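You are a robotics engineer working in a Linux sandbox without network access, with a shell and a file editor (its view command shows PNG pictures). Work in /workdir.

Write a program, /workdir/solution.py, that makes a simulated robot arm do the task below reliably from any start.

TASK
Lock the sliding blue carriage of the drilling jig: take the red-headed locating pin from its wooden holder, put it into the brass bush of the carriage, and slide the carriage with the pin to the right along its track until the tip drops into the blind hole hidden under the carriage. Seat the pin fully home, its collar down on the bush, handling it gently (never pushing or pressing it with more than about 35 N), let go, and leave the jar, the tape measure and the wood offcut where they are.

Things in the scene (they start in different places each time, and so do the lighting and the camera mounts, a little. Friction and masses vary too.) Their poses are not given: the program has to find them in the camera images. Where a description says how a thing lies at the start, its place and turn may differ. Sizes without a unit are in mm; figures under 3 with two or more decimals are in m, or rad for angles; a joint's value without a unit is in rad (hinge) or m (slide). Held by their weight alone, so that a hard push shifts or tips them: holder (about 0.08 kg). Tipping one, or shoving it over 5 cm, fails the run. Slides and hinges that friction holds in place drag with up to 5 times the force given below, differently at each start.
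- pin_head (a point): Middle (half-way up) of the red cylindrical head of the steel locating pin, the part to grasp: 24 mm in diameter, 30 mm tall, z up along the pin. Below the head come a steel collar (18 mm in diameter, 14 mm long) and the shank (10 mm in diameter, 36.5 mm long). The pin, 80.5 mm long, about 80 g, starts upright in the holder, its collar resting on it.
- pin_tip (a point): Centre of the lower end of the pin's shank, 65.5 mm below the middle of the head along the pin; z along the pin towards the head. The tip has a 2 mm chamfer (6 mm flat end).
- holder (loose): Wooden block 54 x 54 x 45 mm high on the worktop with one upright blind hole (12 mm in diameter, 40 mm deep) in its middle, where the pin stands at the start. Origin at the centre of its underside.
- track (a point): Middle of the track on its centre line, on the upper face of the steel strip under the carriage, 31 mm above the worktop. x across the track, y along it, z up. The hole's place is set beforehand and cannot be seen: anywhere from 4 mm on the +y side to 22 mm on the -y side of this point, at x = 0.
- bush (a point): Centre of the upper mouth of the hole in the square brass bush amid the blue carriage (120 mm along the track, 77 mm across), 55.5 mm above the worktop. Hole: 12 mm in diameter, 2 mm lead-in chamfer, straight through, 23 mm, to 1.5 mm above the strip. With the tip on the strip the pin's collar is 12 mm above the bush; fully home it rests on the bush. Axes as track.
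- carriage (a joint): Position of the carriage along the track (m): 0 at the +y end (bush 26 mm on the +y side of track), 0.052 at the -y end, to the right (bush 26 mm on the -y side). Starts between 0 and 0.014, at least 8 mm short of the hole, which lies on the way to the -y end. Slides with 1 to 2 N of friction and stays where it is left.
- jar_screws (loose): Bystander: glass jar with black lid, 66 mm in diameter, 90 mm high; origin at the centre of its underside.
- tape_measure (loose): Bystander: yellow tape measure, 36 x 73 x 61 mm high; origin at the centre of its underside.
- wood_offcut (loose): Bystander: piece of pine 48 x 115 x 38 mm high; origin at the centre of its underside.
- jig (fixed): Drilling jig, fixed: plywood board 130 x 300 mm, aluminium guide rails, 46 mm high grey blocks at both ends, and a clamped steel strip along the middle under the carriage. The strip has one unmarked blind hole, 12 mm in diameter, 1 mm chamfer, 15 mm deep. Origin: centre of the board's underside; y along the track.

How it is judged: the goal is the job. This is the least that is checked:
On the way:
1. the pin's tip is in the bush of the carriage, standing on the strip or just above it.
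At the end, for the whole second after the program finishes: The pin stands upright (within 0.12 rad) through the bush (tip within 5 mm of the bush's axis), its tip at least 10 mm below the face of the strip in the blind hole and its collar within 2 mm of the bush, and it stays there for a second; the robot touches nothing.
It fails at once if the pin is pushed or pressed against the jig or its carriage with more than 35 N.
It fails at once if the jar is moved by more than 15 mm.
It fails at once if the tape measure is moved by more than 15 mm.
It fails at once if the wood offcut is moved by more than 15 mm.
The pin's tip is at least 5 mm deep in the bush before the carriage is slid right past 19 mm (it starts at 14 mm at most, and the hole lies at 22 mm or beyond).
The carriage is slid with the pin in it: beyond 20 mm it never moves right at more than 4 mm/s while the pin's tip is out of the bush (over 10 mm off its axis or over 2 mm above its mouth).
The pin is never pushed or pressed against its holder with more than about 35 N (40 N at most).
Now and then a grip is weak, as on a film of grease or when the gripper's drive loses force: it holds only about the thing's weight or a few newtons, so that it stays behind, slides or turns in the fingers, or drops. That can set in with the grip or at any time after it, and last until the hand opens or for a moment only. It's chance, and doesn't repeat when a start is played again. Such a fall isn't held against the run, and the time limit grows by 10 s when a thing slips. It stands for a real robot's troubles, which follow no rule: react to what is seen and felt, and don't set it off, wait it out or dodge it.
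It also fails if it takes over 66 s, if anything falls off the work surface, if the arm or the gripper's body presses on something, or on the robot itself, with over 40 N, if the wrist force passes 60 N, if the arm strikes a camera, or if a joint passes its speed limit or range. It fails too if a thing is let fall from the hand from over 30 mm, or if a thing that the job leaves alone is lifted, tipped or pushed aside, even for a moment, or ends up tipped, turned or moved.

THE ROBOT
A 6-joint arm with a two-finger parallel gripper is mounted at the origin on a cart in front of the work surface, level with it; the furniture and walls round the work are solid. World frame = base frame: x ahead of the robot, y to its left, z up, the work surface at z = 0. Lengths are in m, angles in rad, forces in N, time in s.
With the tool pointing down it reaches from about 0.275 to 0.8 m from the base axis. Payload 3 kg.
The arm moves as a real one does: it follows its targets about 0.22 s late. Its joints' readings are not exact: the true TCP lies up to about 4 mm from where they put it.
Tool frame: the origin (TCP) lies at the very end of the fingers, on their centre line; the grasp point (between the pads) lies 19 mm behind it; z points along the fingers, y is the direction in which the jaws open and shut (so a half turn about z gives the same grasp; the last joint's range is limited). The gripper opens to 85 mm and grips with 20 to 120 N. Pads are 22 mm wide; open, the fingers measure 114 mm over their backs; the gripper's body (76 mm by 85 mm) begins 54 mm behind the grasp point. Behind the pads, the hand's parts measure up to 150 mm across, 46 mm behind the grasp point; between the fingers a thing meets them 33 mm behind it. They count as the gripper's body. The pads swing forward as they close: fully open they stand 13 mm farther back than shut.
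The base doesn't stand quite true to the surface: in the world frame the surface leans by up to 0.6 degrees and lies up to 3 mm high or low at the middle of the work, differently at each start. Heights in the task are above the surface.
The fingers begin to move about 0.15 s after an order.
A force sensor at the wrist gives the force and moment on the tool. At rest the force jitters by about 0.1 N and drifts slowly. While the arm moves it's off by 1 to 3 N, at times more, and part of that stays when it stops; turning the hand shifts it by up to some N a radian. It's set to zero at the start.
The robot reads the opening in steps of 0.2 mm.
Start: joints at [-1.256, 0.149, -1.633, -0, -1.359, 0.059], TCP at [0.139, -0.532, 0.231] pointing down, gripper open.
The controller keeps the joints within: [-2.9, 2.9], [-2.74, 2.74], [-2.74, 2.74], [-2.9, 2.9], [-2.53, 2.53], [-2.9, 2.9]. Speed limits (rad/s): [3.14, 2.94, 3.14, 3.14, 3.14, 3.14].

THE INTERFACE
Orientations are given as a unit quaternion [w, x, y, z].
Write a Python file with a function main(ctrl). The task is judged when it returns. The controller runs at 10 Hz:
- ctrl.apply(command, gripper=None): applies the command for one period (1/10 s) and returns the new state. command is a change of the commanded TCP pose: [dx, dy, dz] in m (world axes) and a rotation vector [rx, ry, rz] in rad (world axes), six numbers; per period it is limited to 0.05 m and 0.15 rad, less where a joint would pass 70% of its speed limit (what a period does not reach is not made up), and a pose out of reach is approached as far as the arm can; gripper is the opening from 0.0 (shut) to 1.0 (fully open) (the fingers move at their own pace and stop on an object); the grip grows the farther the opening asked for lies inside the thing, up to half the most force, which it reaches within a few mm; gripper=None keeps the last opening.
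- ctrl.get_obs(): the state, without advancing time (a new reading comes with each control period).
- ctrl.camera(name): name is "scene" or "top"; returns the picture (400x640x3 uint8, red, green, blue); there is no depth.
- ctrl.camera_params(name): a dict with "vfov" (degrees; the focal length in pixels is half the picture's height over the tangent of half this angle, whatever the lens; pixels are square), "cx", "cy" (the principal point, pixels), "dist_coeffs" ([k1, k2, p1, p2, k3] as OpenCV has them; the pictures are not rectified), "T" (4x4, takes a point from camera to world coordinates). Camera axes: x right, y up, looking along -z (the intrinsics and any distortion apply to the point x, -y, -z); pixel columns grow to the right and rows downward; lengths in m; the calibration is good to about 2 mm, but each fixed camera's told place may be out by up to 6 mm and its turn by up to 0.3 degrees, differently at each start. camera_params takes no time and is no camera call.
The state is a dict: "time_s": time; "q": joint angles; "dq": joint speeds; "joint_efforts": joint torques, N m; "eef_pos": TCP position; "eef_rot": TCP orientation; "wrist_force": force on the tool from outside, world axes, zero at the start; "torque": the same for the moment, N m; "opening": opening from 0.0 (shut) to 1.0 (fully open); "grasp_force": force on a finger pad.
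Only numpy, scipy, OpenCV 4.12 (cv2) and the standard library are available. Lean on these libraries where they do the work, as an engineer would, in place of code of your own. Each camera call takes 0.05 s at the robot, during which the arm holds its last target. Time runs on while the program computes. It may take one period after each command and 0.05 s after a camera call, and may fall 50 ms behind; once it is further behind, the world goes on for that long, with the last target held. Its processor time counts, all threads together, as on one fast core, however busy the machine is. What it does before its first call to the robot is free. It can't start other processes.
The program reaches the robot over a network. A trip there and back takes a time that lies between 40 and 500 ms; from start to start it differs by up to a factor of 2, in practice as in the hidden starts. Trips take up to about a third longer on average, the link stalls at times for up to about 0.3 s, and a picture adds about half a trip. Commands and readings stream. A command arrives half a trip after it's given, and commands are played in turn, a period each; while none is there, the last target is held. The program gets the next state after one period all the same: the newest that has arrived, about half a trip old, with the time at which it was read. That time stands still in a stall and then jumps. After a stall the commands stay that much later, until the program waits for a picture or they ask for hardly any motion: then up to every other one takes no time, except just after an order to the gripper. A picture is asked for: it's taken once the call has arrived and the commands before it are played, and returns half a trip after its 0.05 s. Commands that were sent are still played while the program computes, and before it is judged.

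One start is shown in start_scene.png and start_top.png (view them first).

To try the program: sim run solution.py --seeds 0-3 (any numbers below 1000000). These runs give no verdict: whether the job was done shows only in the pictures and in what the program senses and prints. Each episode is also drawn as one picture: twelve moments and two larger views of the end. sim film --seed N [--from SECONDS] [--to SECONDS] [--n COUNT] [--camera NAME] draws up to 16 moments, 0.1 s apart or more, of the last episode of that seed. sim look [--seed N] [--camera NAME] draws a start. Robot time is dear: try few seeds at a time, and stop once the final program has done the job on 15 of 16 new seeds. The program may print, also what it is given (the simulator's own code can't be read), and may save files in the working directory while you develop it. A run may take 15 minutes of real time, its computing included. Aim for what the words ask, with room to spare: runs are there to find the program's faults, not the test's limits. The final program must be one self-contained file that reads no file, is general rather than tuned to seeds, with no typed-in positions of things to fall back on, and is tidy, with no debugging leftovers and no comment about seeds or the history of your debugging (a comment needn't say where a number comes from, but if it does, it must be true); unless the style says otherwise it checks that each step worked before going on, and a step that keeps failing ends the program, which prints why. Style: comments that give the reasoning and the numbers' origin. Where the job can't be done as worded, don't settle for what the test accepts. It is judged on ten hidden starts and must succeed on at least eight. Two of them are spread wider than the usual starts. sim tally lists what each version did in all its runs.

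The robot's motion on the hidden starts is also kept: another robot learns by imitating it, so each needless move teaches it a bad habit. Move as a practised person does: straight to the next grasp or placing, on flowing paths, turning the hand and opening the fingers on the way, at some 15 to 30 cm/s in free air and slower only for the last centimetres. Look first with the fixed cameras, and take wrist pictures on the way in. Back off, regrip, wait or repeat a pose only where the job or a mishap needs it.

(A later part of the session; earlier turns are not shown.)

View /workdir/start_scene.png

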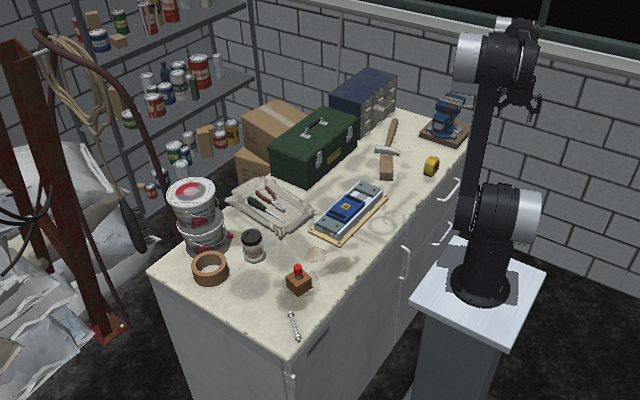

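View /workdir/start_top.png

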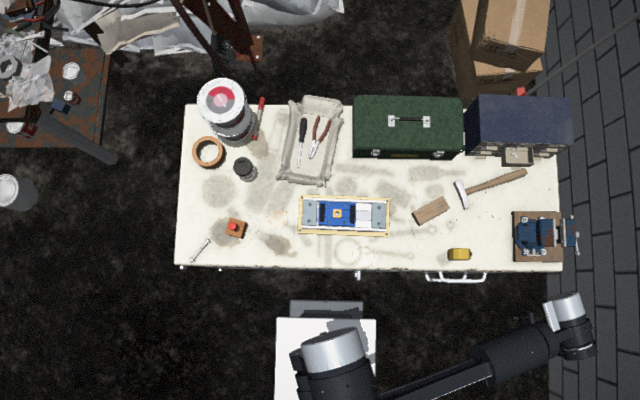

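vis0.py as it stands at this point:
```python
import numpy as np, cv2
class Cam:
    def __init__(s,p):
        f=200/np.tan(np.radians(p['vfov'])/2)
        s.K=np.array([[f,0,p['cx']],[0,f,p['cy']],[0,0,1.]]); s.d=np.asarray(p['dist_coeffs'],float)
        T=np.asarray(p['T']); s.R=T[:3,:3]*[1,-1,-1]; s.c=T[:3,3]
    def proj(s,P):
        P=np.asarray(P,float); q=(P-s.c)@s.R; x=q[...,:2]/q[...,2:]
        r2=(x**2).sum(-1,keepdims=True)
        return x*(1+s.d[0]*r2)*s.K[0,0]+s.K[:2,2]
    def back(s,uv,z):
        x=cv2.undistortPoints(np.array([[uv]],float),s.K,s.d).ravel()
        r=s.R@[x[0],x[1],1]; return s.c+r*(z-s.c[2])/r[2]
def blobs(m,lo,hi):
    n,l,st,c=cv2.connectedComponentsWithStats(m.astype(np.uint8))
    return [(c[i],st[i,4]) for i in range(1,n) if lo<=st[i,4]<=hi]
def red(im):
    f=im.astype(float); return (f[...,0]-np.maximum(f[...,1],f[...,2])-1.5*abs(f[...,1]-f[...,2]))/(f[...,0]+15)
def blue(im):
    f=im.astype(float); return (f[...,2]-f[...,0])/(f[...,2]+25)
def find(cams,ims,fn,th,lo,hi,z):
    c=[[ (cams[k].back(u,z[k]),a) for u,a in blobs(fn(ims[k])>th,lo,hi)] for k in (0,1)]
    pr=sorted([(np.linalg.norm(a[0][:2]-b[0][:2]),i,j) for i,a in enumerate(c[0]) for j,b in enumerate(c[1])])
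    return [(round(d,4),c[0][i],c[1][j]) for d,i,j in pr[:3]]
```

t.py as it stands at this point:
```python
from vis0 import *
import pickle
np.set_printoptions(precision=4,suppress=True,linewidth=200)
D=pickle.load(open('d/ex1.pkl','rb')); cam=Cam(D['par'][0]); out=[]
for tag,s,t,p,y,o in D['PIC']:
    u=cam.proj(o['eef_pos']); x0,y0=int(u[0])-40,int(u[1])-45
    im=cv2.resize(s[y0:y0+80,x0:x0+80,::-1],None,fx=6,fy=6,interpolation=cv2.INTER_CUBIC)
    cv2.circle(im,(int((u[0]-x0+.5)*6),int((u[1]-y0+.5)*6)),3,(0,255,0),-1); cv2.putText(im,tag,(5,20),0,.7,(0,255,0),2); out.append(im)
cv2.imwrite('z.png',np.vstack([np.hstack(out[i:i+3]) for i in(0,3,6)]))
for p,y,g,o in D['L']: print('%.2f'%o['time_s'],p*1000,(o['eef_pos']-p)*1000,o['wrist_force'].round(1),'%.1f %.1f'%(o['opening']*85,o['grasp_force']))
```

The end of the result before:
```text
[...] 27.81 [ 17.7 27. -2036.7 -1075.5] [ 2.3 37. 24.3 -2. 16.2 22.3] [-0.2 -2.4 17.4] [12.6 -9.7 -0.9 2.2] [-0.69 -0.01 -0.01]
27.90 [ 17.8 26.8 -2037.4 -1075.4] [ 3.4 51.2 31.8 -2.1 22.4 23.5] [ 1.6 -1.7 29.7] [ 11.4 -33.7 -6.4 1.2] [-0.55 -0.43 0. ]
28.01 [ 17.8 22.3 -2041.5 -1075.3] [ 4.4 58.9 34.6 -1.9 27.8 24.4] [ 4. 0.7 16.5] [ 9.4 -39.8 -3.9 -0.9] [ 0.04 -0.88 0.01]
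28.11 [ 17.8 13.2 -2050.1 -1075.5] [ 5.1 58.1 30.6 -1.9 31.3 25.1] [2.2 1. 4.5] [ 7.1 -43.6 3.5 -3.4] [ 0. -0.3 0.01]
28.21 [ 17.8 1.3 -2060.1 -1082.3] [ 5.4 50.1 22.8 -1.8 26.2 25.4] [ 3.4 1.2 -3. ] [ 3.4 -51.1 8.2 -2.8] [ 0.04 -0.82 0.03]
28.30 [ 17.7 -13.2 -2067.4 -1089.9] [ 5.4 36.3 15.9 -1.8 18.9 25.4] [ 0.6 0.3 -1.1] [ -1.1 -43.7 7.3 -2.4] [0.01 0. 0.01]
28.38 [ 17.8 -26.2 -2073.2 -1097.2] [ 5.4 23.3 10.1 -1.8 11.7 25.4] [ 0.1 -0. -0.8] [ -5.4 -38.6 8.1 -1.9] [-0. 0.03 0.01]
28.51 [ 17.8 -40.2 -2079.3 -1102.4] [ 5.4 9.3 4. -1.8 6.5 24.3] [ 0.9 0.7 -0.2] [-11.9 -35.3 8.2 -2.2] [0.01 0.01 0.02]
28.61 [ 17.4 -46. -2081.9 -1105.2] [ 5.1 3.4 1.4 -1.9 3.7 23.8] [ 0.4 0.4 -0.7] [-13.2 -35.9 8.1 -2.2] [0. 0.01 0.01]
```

```bash
cd /workdir; cat > t.py <<'E'
from vis0 import *
import pickle
from scipy.spatial.transform import Rotation as Rot
D=pickle.load(open('d/ex1.pkl','rb')); cam=Cam(D['par'][0]); out=[]
def mir(p): return [p,[(-y,z) for y,z in p]]
H=[(11,[(27.5,4.5),(34,4.5),(39,14),(39,45),(27.5,45)]),
   (13,[(27.5,45),(50,45),(68,92),(56,92)]),
   (19,[(27,52),(38,52),(20,100),(8,100)]),
   (13,[(30,108),(68,100),(68,85),(30,92)]),
   (30,[(0,92),(38,92),(38,150),(0,150)])]
for tag,s,t,p,y,o in D['PIC'][:3]:
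    c=o['eef_pos']; v=c-cam.c; v/=np.linalg.norm(v); l=np.cross(v,[0,0,1]); l/=np.linalg.norm(l); w=np.cross(l,v)
    print(np.degrees(np.arcsin(-v[2])))
    g=np.mgrid[.14:-.03:-.00025,-.09:.09:.00025]
    im=cv2.remap(s,cam.proj(c+(g[0][...,None])*w+(g[1][...,None]-.0045)*l).astype('f'),None,cv2.INTER_CUBIC)[...,::-1]
    im=(255*(im/255.)**.6).astype('u1').copy()
    R=Rot.from_quat(o['eef_rot'],scalar_first=True).as_matrix()
    if tag!='h58':
      for d,poly in H:
        for q in mir(poly):
            P=np.array([(x,y,-z) for y,z in q for x in(-d,d)])/1000@R.T+c-cam.c
            P=P*(np.linalg.norm(c-cam.c)/(P@v))[:,None]
            cv2.polylines(im,[cv2.convexHull(np.c_[(P@l+.09)*4000,(.14-P@w)*4000].astype('i'))],True,(0,255,0),1)
    for k in range(0,720,40): im[:8,k]=(0,0,255)
    for k in range(0,680,40): im[k,:8]=(0,0,255)
    out.append(im)
cv2.imwrite('z.png',np.hstack(out[1:]))
E
python3 t.py
```

View /workdir/z.png

```text
43.7134973516672
44.41429656459694
45.56225874797139
```

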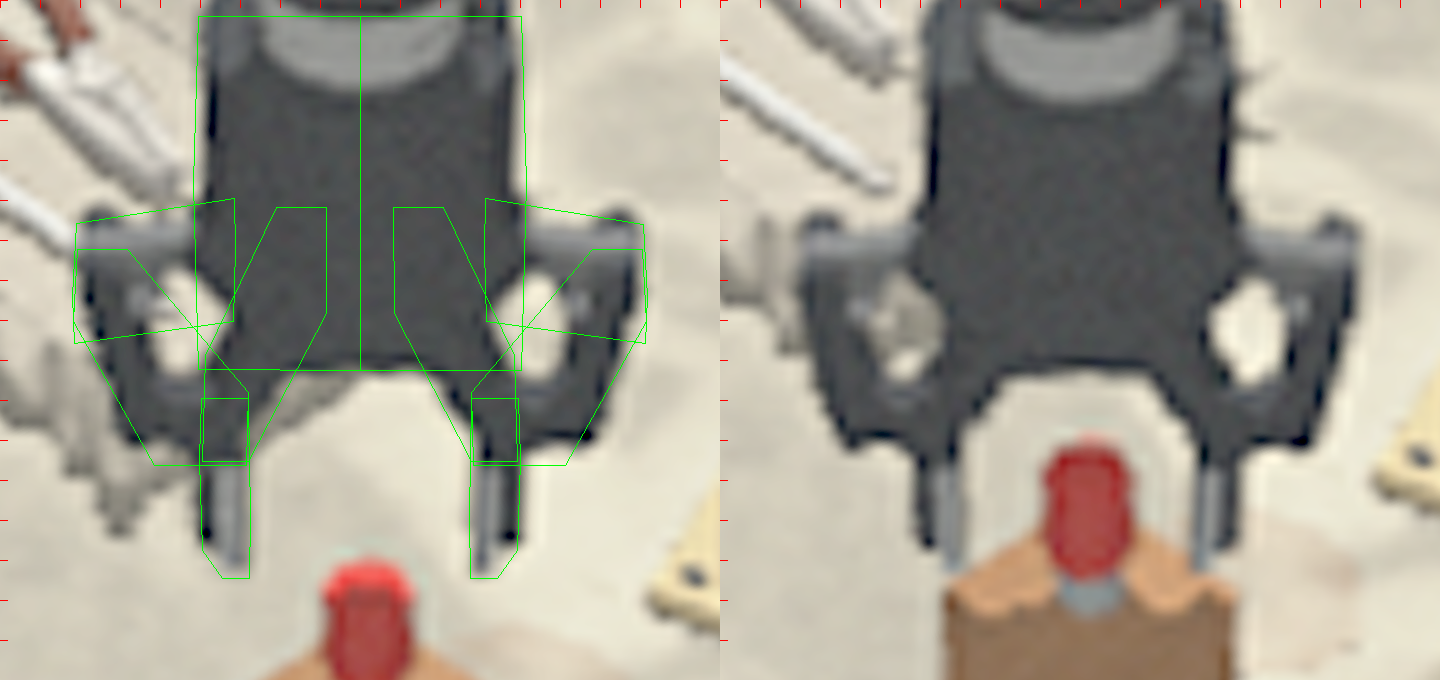

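```bash
cd /workdir; cat > solution.py <<'E'
import cv2
import numpy as np
from scipy.spatial.transform import Rotation

MM = 1e-3
DT = 0.1
UP = np.array([0.0, 0.0, 1.0])

HEAD_TO_TIP = 65.5 * MM
HEAD_IN_HOLDER = 74 * MM
BUSH_Z = 55.5 * MM
STRIP_Z = 31 * MM
BLOCK_Z = 46 * MM
SEAT_DROP = 12 * MM
TRAVEL = 52 * MM
TCP_TO_GRASP = 19 * MM
STROKE = 85 * MM
JAWS_OPEN = 55 * MM
JAWS_SHUT = 17 * MM
SCREWS = np.array([(x, y) for x in (-26.5, 26.5) for y in (-111.5, 111.5)]) * MM
HAND_EDGES = np.array([
    [(0, 0, 94), (0, 18, 94)],
    [(0, 20, 80), (0, 27, 58)],
    [(0, 27.5, 40), (0, 27.5, 2)],
    [(0, 28, 4.5), (0, 33, 4.5)],
    [(0, 39, 10), (0, 39, 36)],
    [(0, 42, 49.5), (0, 56, 49.5)],
    [(0, 59, 46), (0, 69, 102)],
    [(0, 66, 107), (0, 42, 107)],
    [(0, 38, 125), (0, 38, 170)]]) * MM
HAND_EDGES[:, :, 0] = np.array([-30, -13, 0, -11, 0, -9, 0, 9, 0])[:, None] * MM


class Mishap(Exception):
    pass


def unit(v):
    return v / np.linalg.norm(v)


class Camera:
    def __init__(self, ctrl, name):
        self.ctrl, self.name = ctrl, name
        p = ctrl.camera_params(name)
        f = 200 / np.tan(np.radians(p["vfov"]) / 2)
        self.K = np.array([[f, 0, p["cx"]], [0, f, p["cy"]], [0, 0, 1.0]])
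        self.dist = np.asarray(p["dist_coeffs"], float)
        T = np.asarray(p["T"], float)
        self.R, self.pos = T[:3, :3] * [1, -1, -1], T[:3, 3]

    def shoot(self):
        return self.ctrl.camera(self.name).astype(np.float32)

    def project(self, points):
        q = (points - self.pos) @ self.R
        x, y = q[..., 0] / q[..., 2], q[..., 1] / q[..., 2]
        k1, k2, p1, p2, k3 = self.dist
        r2 = x * x + y * y
        radial = 1 + r2 * (k1 + r2 * (k2 + r2 * k3))
        u = x * radial + 2 * p1 * x * y + p2 * (r2 + 2 * x * x)
        v = y * radial + 2 * p2 * x * y + p1 * (r2 + 2 * y * y)
        return np.stack([u, v], -1) * self.K[0, 0] + self.K[:2, 2]

    def on_plane(self, pixel, z):
        xy = cv2.undistortPoints(np.array([[pixel]], float), self.K, self.dist).ravel()
        ray = self.R @ [*xy, 1]
        return self.pos + ray * (z - self.pos[2]) / ray[2]


def sample(image, pixels):
    flat = pixels.reshape(-1, pixels.shape[-2], 2).astype(np.float32)
    out = cv2.remap(image, flat, None, cv2.INTER_LINEAR, borderMode=cv2.BORDER_REPLICATE)
    return out.reshape(pixels.shape[:-1])


def grid(half_x, half_y, step):
    xs, ys = (np.arange(-round(h / step), round(h / step) + 1) * step for h in (half_x, half_y))
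    return np.stack(np.meshgrid(xs, ys, indexing="ij"), -1)


def track_axes(yaw):
    return Rotation.from_euler("z", yaw).as_matrix()[:, :2].T


def redness(image):
    r, g, b = np.moveaxis(image, -1, 0)
    return r - g - 1.6 * np.abs(g - b)


def blueness(image):
    return image[..., 2] - image[..., 0]


def red_blobs(image):
    red = redness(image)
    mask = (red > 0.25 * image[..., 0] + 10).astype(np.uint8)
    count, labels, stats, _ = cv2.connectedComponentsWithStats(mask)
    found = []
    for i in range(1, count):
        x, y, w, h, area = stats[i]
        if not 15 <= area <= 150 or max(w, h) > 20 or min(x, y) < 2:
            continue
        box = np.s_[y - 2:y + h + 2, x - 2:x + w + 2]
        blob = (labels[box] == i).astype(np.uint8)
        level = np.median(red[box][blob > 0])
        cover = np.clip((red[box] / level - 0.1) / 0.75, 0, 1) * cv2.dilate(blob, np.ones((3, 3)))
        m = cv2.moments(cover)
        found.append(np.array([x - 2 + m["m10"] / m["m00"], y - 2 + m["m01"] / m["m00"]]))
    return found


def bush_blobs(image):
    blue = (blueness(image) > 0.25 * image[..., 2] + 8).astype(np.uint8)
    brass = ((-blueness(image) > 0.25 * image[..., 0] + 8)).astype(np.uint8)
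    count, labels, stats, centres = cv2.connectedComponentsWithStats(brass)
    ring = np.array([(np.cos(a), np.sin(a)) for a in np.arange(24) * np.pi / 12]) * [9, 7.5]
    return [centres[i] for i in range(1, count) if 15 <= stats[i, 4] <= 160
            and sample(blue, centres[i] + ring).mean() > 0.55]


def refine_bush(cam, image, pixel, yaw):
    offsets = grid(19 * MM, 19 * MM, MM) @ track_axes(yaw)
    centre, blue = cam.on_plane(pixel, BUSH_Z), blueness(image)
    for _ in range(4):
        patch = sample(blue, cam.project(centre + offsets))
        lo, hi = np.percentile(patch, [15, 85])
        cover = np.clip((hi - patch) / (hi - lo) - 0.1, 0, 0.4)
        centre = centre + np.average(offsets.reshape(-1, 3), axis=0, weights=cover.ravel())
    return cam.project(centre)


def fit_track(cam, image, bush_pixel):
    grey = np.log(image.mean(-1) + 20)
    dots = cv2.GaussianBlur(grey, (0, 0), 2.0) - cv2.GaussianBlur(grey, (0, 0), 0.8)
    bush = cam.on_plane(bush_pixel, BUSH_Z) + (BLOCK_Z - BUSH_Z) * UP
    yaw, shift = 0.0, np.array([0, -19 * MM])
    for turns, shifts in ((np.arange(-60, 60.1, 0.75), grid(0, 14 * MM, MM)),
                          (np.arange(-1, 1.01, 0.1), grid(2 * MM, 2 * MM, 0.4 * MM))):
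        yaws, shifts = yaw + np.radians(turns), shift + shifts.reshape(-1, 2)
        points = np.array([bush + (shifts[:, None] + SCREWS) @ track_axes(a) for a in yaws])
        each = sample(dots, cam.project(points))
        score = each.mean(-1) + each.min(-1)
        i, j = np.unravel_index(score.argmax(), score.shape)
        yaw, shift = yaws[i], shifts[j]
    print('track', np.degrees(yaw), shift*1000, each[i, j])
    return yaw, TRAVEL / 2 + shift[1]


def fit_hand(cam, image, tcp, rot):
    side = rot.apply([0, 1, 0])
    away = unit(np.cross(UP, side))
    away *= np.sign(away @ (tcp - cam.pos))
    axes = np.array([away, np.cross(away, UP), UP])
    points, normals = [], []
    for mirror in (1, -1):
        for a, b in cam.project(tcp + HAND_EDGES * [1, mirror, 1] @ axes):
            n = max(3, round(np.linalg.norm(b - a)))
            points.append(np.linspace(a, b, n))
            normals.append(np.tile(mirror * unit(b - a)[::-1] * [-1, 1], (n, 1)))
    points, normals = np.vstack(points), np.vstack(normals)
    grey = cv2.GaussianBlur(np.minimum(image.mean(-1), 150), (0, 0), 0.6)
    shift = np.zeros(2)
    for half, step in ((9, 0.5), (0.6, 0.1)):
        shifts = shift + grid(half, half, step).reshape(-1, 1, 2)
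        contrast = sample(grey, shifts + points + 0.8 * normals) - sample(grey, shifts + points - 0.8 * normals)
        best = contrast.mean(-1).argmax()
        shift = shifts[best, 0]
    print('hand', shift, contrast[best].mean(), (contrast[best] > 8).mean())
    return cam.project(tcp) + shift if (contrast[best] > 8).mean() > 0.5 else None


class Survey:
    CAMS = (slice(0, 6), slice(6, 12))
    TOP, ARM, PIN, BUSH, GRIP = slice(12, 15), slice(15, 24), slice(24, 27), slice(27, 29), slice(29, 32)

    def __init__(self, ctrl):
        self.cams = Camera(ctrl, "scene"), Camera(ctrl, "top")
        self.scene = self.cams[0]
        images = [cam.shoot() for cam in self.cams]
        heads = self.match([red_blobs(im) for im in images], HEAD_IN_HOLDER, "pin")
        bushes = self.match([bush_blobs(im) for im in images], BUSH_Z, "bush")
        self.yaw, self.carriage_start = fit_track(self.cams[1], images[1], bushes[1])
        bushes = [refine_bush(*args, self.yaw) for args in zip(self.cams, images, bushes)]
        self.across, self.right = track_axes(self.yaw) * [[1], [-1]]
        pin, bush = self.cams[1].on_plane(heads[1], HEAD_IN_HOLDER), self.cams[1].on_plane(bushes[1], BUSH_Z)
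        self.middle = (pin + bush)[:2] / 2
        self.x = np.zeros(32)
        self.x[self.PIN], self.x[self.BUSH] = pin, bush[:2]
        camera = [3 * MM] * 3 + [0.0026] * 3
        self.P = np.diag(np.square(camera * 2 + [2 * MM, 0.005, 0.005] + [1.8 * MM, 0.004, 0.004] * 3
                                   + [20 * MM, 20 * MM, 0.3 * MM] + [20 * MM] * 2 + [0.4 * MM] * 3))
        for k in (0, 1):
            self.observe(lambda x: self.pixel(x, self.pin(x), k), heads[k], 0.3)
            self.observe(lambda x: self.pixel(x, self.bush(x), k), bushes[k], 0.3)
        print('survey', self.x*1000)

    def match(self, blobs, z, what):
        pairs = [(np.linalg.norm(self.cams[0].on_plane(a, z) - (p := self.cams[1].on_plane(b, z))), a, b)
                 for a in blobs[0] for b in blobs[1]]
        if not pairs or min(p[0] for p in pairs) > 35 * MM:
            raise Mishap(f"the two cameras do not agree on any {what}")
        return min(pairs, key=lambda p: p[0])[1:]

    def observe(self, model, value, sigma):
        predicted = np.atleast_1d(model(self.x))
        H = np.array([np.atleast_1d(model(self.x + d)) - predicted for d in 1e-5 * np.eye(len(self.x))]).T / 1e-5
        S = H @ self.P @ H.T + np.diag(np.broadcast_to(np.square(sigma), predicted.shape))
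        gain = self.P @ H.T @ np.linalg.inv(S)
        print('  innov', value - predicted, np.sqrt(np.diag(S)))
        self.x = self.x + gain @ (value - predicted)
        self.P = self.P - gain @ S @ gain.T

    def pixel(self, x, point, k=0):
        cam, error = self.cams[k], x[self.CAMS[k]]
        return cam.project(point + error[:3] + np.cross(error[3:], point - cam.pos))

    def above_top(self, x, xy, height):
        return np.array([*xy, height + x[self.TOP] @ [1, *(xy - self.middle)]])

    def pin(self, x):
        return self.above_top(x, x[self.PIN][:2], x[self.PIN][2])

    def bush(self, x):
        return self.above_top(x, x[self.BUSH], BUSH_Z)

    def arm_error(self, x, pos):
        return x[self.ARM].reshape(3, 3) @ [1, *(pos[:2] - self.middle)]

    def reading_for(self, point):
        return point - self.arm_error(self.x, point)

    def see_hand(self, image, pos, rot):
        pixel = fit_hand(self.scene, image, pos, rot)
        if pixel is not None:
            self.observe(lambda x: self.pixel(x, pos + self.arm_error(x, pos)), pixel, [0.25, 0.45])

    def gripped(self, pos, rot):
        self.grasp = pos, rot

    def held_head(self, x, pos, rot):
        pos0, rot0 = self.grasp
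        in_hand = rot0.inv().apply(self.pin(x) - pos0 - self.arm_error(x, pos0)) * [1, 0, 1] + x[self.GRIP]
        return pos + self.arm_error(x, pos) + rot.apply(in_hand)

    def see_held_head(self, image, pos, rot):
        model = lambda x: self.pixel(x, self.held_head(x, pos, rot))
        expected = model(self.x)
        pixel = min(red_blobs(image), key=lambda p: np.linalg.norm(p - expected), default=None)
        if pixel is None or np.linalg.norm(pixel - expected) > 14:
            raise Mishap("the pin is not seen in the hand")
        self.observe(model, pixel, 0.3)

    def tip_to_bush(self, pos, rot):
        return self.bush(self.x) - self.held_head(self.x, pos, rot) + HEAD_TO_TIP * UP


def ease(t, duration):
    ramp = min(0.8, duration / 2)
    def area(t):
        u = np.clip(t / ramp, 0, 1)
        return ramp * (u ** 3 - u ** 4 / 2) + max(t - ramp, 0)
    t = np.clip(t, 0, duration)
    return (area(t) - area(t - duration + ramp)) / (duration - ramp)


def stroke_time(delta, speed=0.27):
    distance = np.linalg.norm(delta)
    return max(distance / speed + 0.8, 0) if distance > 0.8 * speed else max(0.4, 1.6 * (distance / (0.8 * speed)) ** 0.4)


class Arm:
    def __init__(self, ctrl):
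        self.ctrl = ctrl
        self.bias = np.zeros(3)
        self.holding = False
        self.read(ctrl.get_obs())
        self.target, self.target_rot = self.pos.copy(), self.rot
        self.sag = np.zeros(3)
        self.recent = []

    def read(self, obs):
        self.obs = obs
        self.pos = np.array(obs["eef_pos"])
        self.rot = Rotation.from_quat(np.roll(obs["eef_rot"], -1))
        self.force = np.array(obs["wrist_force"]) - self.bias
        self.gap = obs["opening"] * STROKE

    def step(self, move=np.zeros(3), turn=np.zeros(3), jaws=None):
        self.target = self.target + move
        self.target_rot = Rotation.from_rotvec(turn) * self.target_rot
        before = self.obs["time_s"]
        self.read(self.ctrl.apply(np.r_[move, turn], None if jaws is None else jaws / STROKE))
        self.fresh = self.obs["time_s"] > before
        self.recent = self.recent[-2:] + [np.array(self.obs["wrist_force"])]
        if self.holding and self.gap < 19.5 * MM:
            raise Mishap("the pin has left the fingers")

    def glide(self, strokes, rot=None, turn_from=0.0, jaws=None):
        total = max(start + duration for _, start, duration in strokes)
        turn = np.zeros(3) if rot is None else (rot * self.target_rot.inv()).as_rotvec()
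        for t in np.arange(0, total - 1e-6, DT):
            share = lambda start, duration: ease(t + DT - start, duration) - ease(t - start, duration)
            self.step(sum(delta * share(*timing) for delta, *timing in strokes),
                      turn * share(turn_from, total - turn_from), jaws if t == 0 else None)

    def settle(self, tolerance):
        for _ in range(15):
            if np.linalg.norm(self.pos - self.target - self.sag) < tolerance:
                return
            self.step()

    def photograph(self, cam):
        self.settle(3.5 * MM)
        image = cam.shoot()
        self.read(self.ctrl.get_obs())
        return image, self.pos, self.rot

    def tare(self):
        self.bias = np.mean(self.recent + [self.obs["wrist_force"]], axis=0)
        self.read(self.obs)

    def lead(self):
        return self.pos[2] - self.sag[2] - self.target[2]


def facing(cam, point, near):
    side = unit(np.cross(UP, point - cam.pos))
    side *= np.sign(side @ near.apply([0, 1, 0]))
    return Rotation.from_matrix(np.column_stack([np.cross(side, -UP), side, -UP]))


def give_way(force, dead=1.5):
    size = np.linalg.norm(force)
    return force * min(0.08 * MM * max(size - dead, 0), 0.35 * MM) / max(size, 1e-9)


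class Job:
    def __init__(self, ctrl):
        self.map = Survey(ctrl)
        self.arm = Arm(ctrl)

    def reach_pin(self):
        arm, m = self.arm, self.map
        hover = m.reading_for(m.pin(m.x)) + 36 * MM * UP
        delta = hover - arm.target
        T = stroke_time(delta)
        arm.glide([(delta * [1, 0, 0], 0, 0.8 * T), (delta * [0, 1, 0], 0, T), (delta * UP, 0.3 * T, 0.7 * T)],
                  facing(m.scene, hover, arm.rot), jaws=JAWS_OPEN)
        m.see_hand(*arm.photograph(m.scene))

    def grip(self):
        arm, m = self.arm, self.map
        arm.sag = arm.pos - arm.target
        delta = m.reading_for(m.pin(m.x)) - TCP_TO_GRASP * UP - arm.pos
        print('grip delta', delta*1000, 'sag', arm.sag*1000)
        T = stroke_time(delta)
        arm.glide([(delta * [1, 1, 0], 0, 0.6 * T), (delta * UP, 0, T)])
        arm.settle(8 * MM)
        arm.step(jaws=JAWS_SHUT)
        for _ in range(15):
            arm.step()
            if arm.obs["grasp_force"] > 20 or arm.gap < 19.5 * MM:
                break
        arm.holding = True
        m.gripped(arm.pos, arm.rot)

    def carry(self):
        arm, m = self.arm, self.map
        rot = facing(m.scene, m.bush(m.x), arm.rot)
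        hover = m.bush(m.x) + 50 * MM * UP
        hover += m.tip_to_bush(hover, rot) + 18 * MM * UP
        lift = 90 * MM * UP
        delta = hover - arm.target - lift
        T, start = stroke_time(delta), 0.7
        arm.glide([(lift, 0, 1.3), (delta * [1, 1, 0], start, T), (delta * UP, start + T - 0.9, 0.9)], rot, start)
        m.see_held_head(*arm.photograph(m.scene))
        arm.sag = arm.pos - arm.target
        arm.tare()

    def lower(self, floor, slow_from, touch=2.5):
        arm = self.arm
        blocked = 0
        for _ in range(150):
            f = arm.force
            if arm.pos[2] < floor:
                return False
            side = give_way(f * [1, 1, 0]) * arm.fresh
            if f[2] > touch:
                blocked += 1
                if blocked >= 2 and np.linalg.norm(f[:2]) < 1.0 + 0.25 * f[2] or blocked > 15:
                    return True
                down = min(0.0, 0.8 * MM - arm.lead()) if blocked == 1 else 0.0
            else:
                blocked = 0
                room = arm.target[2] + arm.sag[2] - slow_from
                down = max(min(room, 3 * MM), np.clip(2 * MM - arm.lead(), 0, 0.5 * MM))
            arm.step(side - down * UP)
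        raise Mishap("the descent does not end")

    def insert(self):
        arm, m = self.arm, self.map
        delta = m.tip_to_bush(arm.pos, arm.rot)
        mouth = arm.pos[2] + delta[2]
        print('insert delta', delta*1000, 'mouth', mouth*1000, 'sag', arm.sag*1000, arm.obs['time_s'])
        arm.glide([(delta * [1, 1, 0], 0, 0.5), (delta * UP + 4 * MM * UP, 0, 0.7)])
        if self.lower(mouth - 7 * MM, np.inf):
            raise Mishap("the tip stands on the carriage")
        strip = mouth - (BUSH_Z - STRIP_Z)
        if not self.lower(strip - 7 * MM, strip + 5 * MM):
            raise Mishap("the strip is not felt")
        print('strip', (arm.pos[2]-strip)*1000, arm.obs['time_s'])

    def slide(self):
        arm, m = self.arm, self.map
        start, level, speed = arm.pos, arm.pos[2], 0.0
        for _ in range(200):
            f = arm.force
            if arm.pos[2] < level - 4 * MM:
                return level
            if (arm.pos - start) @ m.right + m.carriage_start > TRAVEL or np.linalg.norm(f) > 28:
                raise Mishap("no hole")
            side = give_way((f @ m.across) * m.across)
            if f[2] > 4:
                level = min(level, arm.pos[2]) if False else level
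                speed = min(speed + 0.2 * MM, 0.9 * MM)
                down = 0.015 * MM * (np.clip(f[2], 8, 13) - f[2])
            else:
                speed = 0
                down = np.clip(1.6 * MM - arm.lead(), 0, 0.4 * MM)
            arm.step((side + speed * m.right - down * UP) * arm.fresh)
        raise Mishap("slide does not end")

    def run(self):
        arm, m = self.arm, self.map
        self.reach_pin()
        self.grip()
        self.carry()
        self.insert()
        level = self.slide()
        print('dropped', arm.obs['time_s'])
        ok = self.lower(level - SEAT_DROP - 4 * MM, level - SEAT_DROP + 3 * MM, 5)
        print('seat', ok, (level - arm.pos[2])*1000, arm.obs['time_s'])
        arm.holding = False
        arm.step(jaws=JAWS_OPEN)
        for _ in range(10):
            arm.step()
            if arm.gap > 28 * MM:
                break
        arm.glide([(70 * MM * UP, 0, 1.0)])
        arm.photograph(m.scene)


def main(ctrl):
    np.set_printoptions(precision=2, suppress=True, linewidth=200)
    try:
        Job(ctrl).run()
    except Mishap as why:
        print("Stopped:", why)
E
cat > wrap.txt <<'E'

_main=main
def main(ctrl):
    import pickle,os,sys,hashlib
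    class W:
        def __init__(s): s.L=[];s.P=[];s.c=np.zeros(3)
        def __getattr__(s,k): return getattr(ctrl,k)
        def apply(s,c,g=None):
            o=ctrl.apply(c,g); s.c=s.c+c[:3]
            f=sys._getframe(1); n=[]
            while f and f.f_code.co_name!='_x' and len(n)<5: n.append(f.f_code.co_name); f=f.f_back
            s.L.append((s.c,g,o,[k for k in n if k not in('step','main','run','glide')][:2])); return o
        def camera(s,n):
            i=ctrl.camera(n); s.P.append((n,i,ctrl.get_obs())); return i
    w=W(); o0=ctrl.get_obs(); w.c=np.array(o0['eef_pos'])
    par={n:ctrl.camera_params(n) for n in('scene','top')}
    try: _main(w)
    finally:
        k=hashlib.md5(np.array(par['top']['T']).tobytes()).hexdigest()[:5]
        pickle.dump(dict(L=w.L,P=w.P,par=par),open('d/r_%s.pkl'%k,'wb')); print('LOG',k)
E
cat > dev.sh <<'E'
cat solution.py ${2:-/dev/null} wrap.txt > dev.py; sim run dev.py --seeds $1
E
cat > show.py <<'E'
import pickle,sys,numpy as np
D=pickle.load(open('d/r_%s.pkl'%sys.argv[1],'rb')); a,b=(float(x) for x in sys.argv[2:4])
F=lambda v,p=1:' '.join('%.*f'%(p,x) for x in v)
for c,g,o,n in D['L']:
    if a<=o['time_s']<=b: print('%.2f'%o['time_s'],F(o['eef_pos']*1000),'| d',F((o['eef_pos']-c)*1000),'| F',F(o['wrist_force']),'| %.1f %.0f'%(o['opening']*85,o['grasp_force']),n[0] if n else '')
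E
cat > t.py <<'E'
import solution as S,pickle,glob,numpy as np,time
np.set_printoptions(precision=2, suppress=True, linewidth=200)
class C:
    def __init__(s,D): s.D=D
    def camera_params(s,n): return s.D[n+'_p']
    def camera(s,n): return s.D[n][0]
for f in sorted(glob.glob('d/g*.pkl')):
    t=time.time(); m=S.Survey(C(pickle.load(open(f,'rb')))); print(time.time()-t,m.carriage_start)
D=pickle.load(open('d/ex1.pkl','rb'))
for tag,s,t,p,y,o in D['PIC'][:3]:
    t=time.time();S.fit_hand(m.scene,s.astype('f'),o['eef_pos'],S.Rotation.from_quat(np.roll(o['eef_rot'],-1)));print(time.time()-t)
E
python3 t.py
```

```text
track -13.950000000000001 [  1.2 -18. ] [0.22 0.22 0.23 0.23]
  innov [4.39 0.45] [7.2  5.37]
  innov [3.15 1.7 ] [6.28 4.24]
  innov [-1.64 -3.09] [2.4  2.37]
  innov [ 1.96 -0.84] [1.01 0.83]
survey [ -1.56  -1.41  -1.71   1.34   2.05  -2.14   1.36   1.23   1.68   1.57  -1.81   0.37  -0.01   0.68   5.21   0.     0.     0.     0.     0.     0.     0.     0.     0.   569.14 315.06  74.05 521.79
 -28.89   0.     0.     0.  ]
0.06505846977233887 0.008000000000000004
track 12.45 [ -0.4 -11.6] [0.17 0.15 0.17 0.16]
  innov [-0.72 -1.31] [7.08 5.21]
  innov [-1.39 -0.23] [6.42 4.39]
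  innov [-0.87  1.36] [2.47 2.35]
  innov [ 1.45 -0.05] [0.91 0.75]
survey [  1.05  -0.57  -0.25   0.61  -0.88   0.6   -0.96   0.5    1.     0.64   0.92   0.02   0.33   0.57   3.4    0.     0.     0.     0.     0.     0.     0.     0.     0.   474.41 229.41  74.05 432.54
 -28.22   0.     0.     0.  ]
0.05231928825378418 0.014400000000000001
hand [-1.6  0.8] 55.785965 0.9407894736842105
0.022419452667236328
hand [-1.6  0.7] 55.422577 0.98
0.016752004623413086
hand [-1.8  0.6] 57.46814 0.9583333333333334
0.016646623611450195
```

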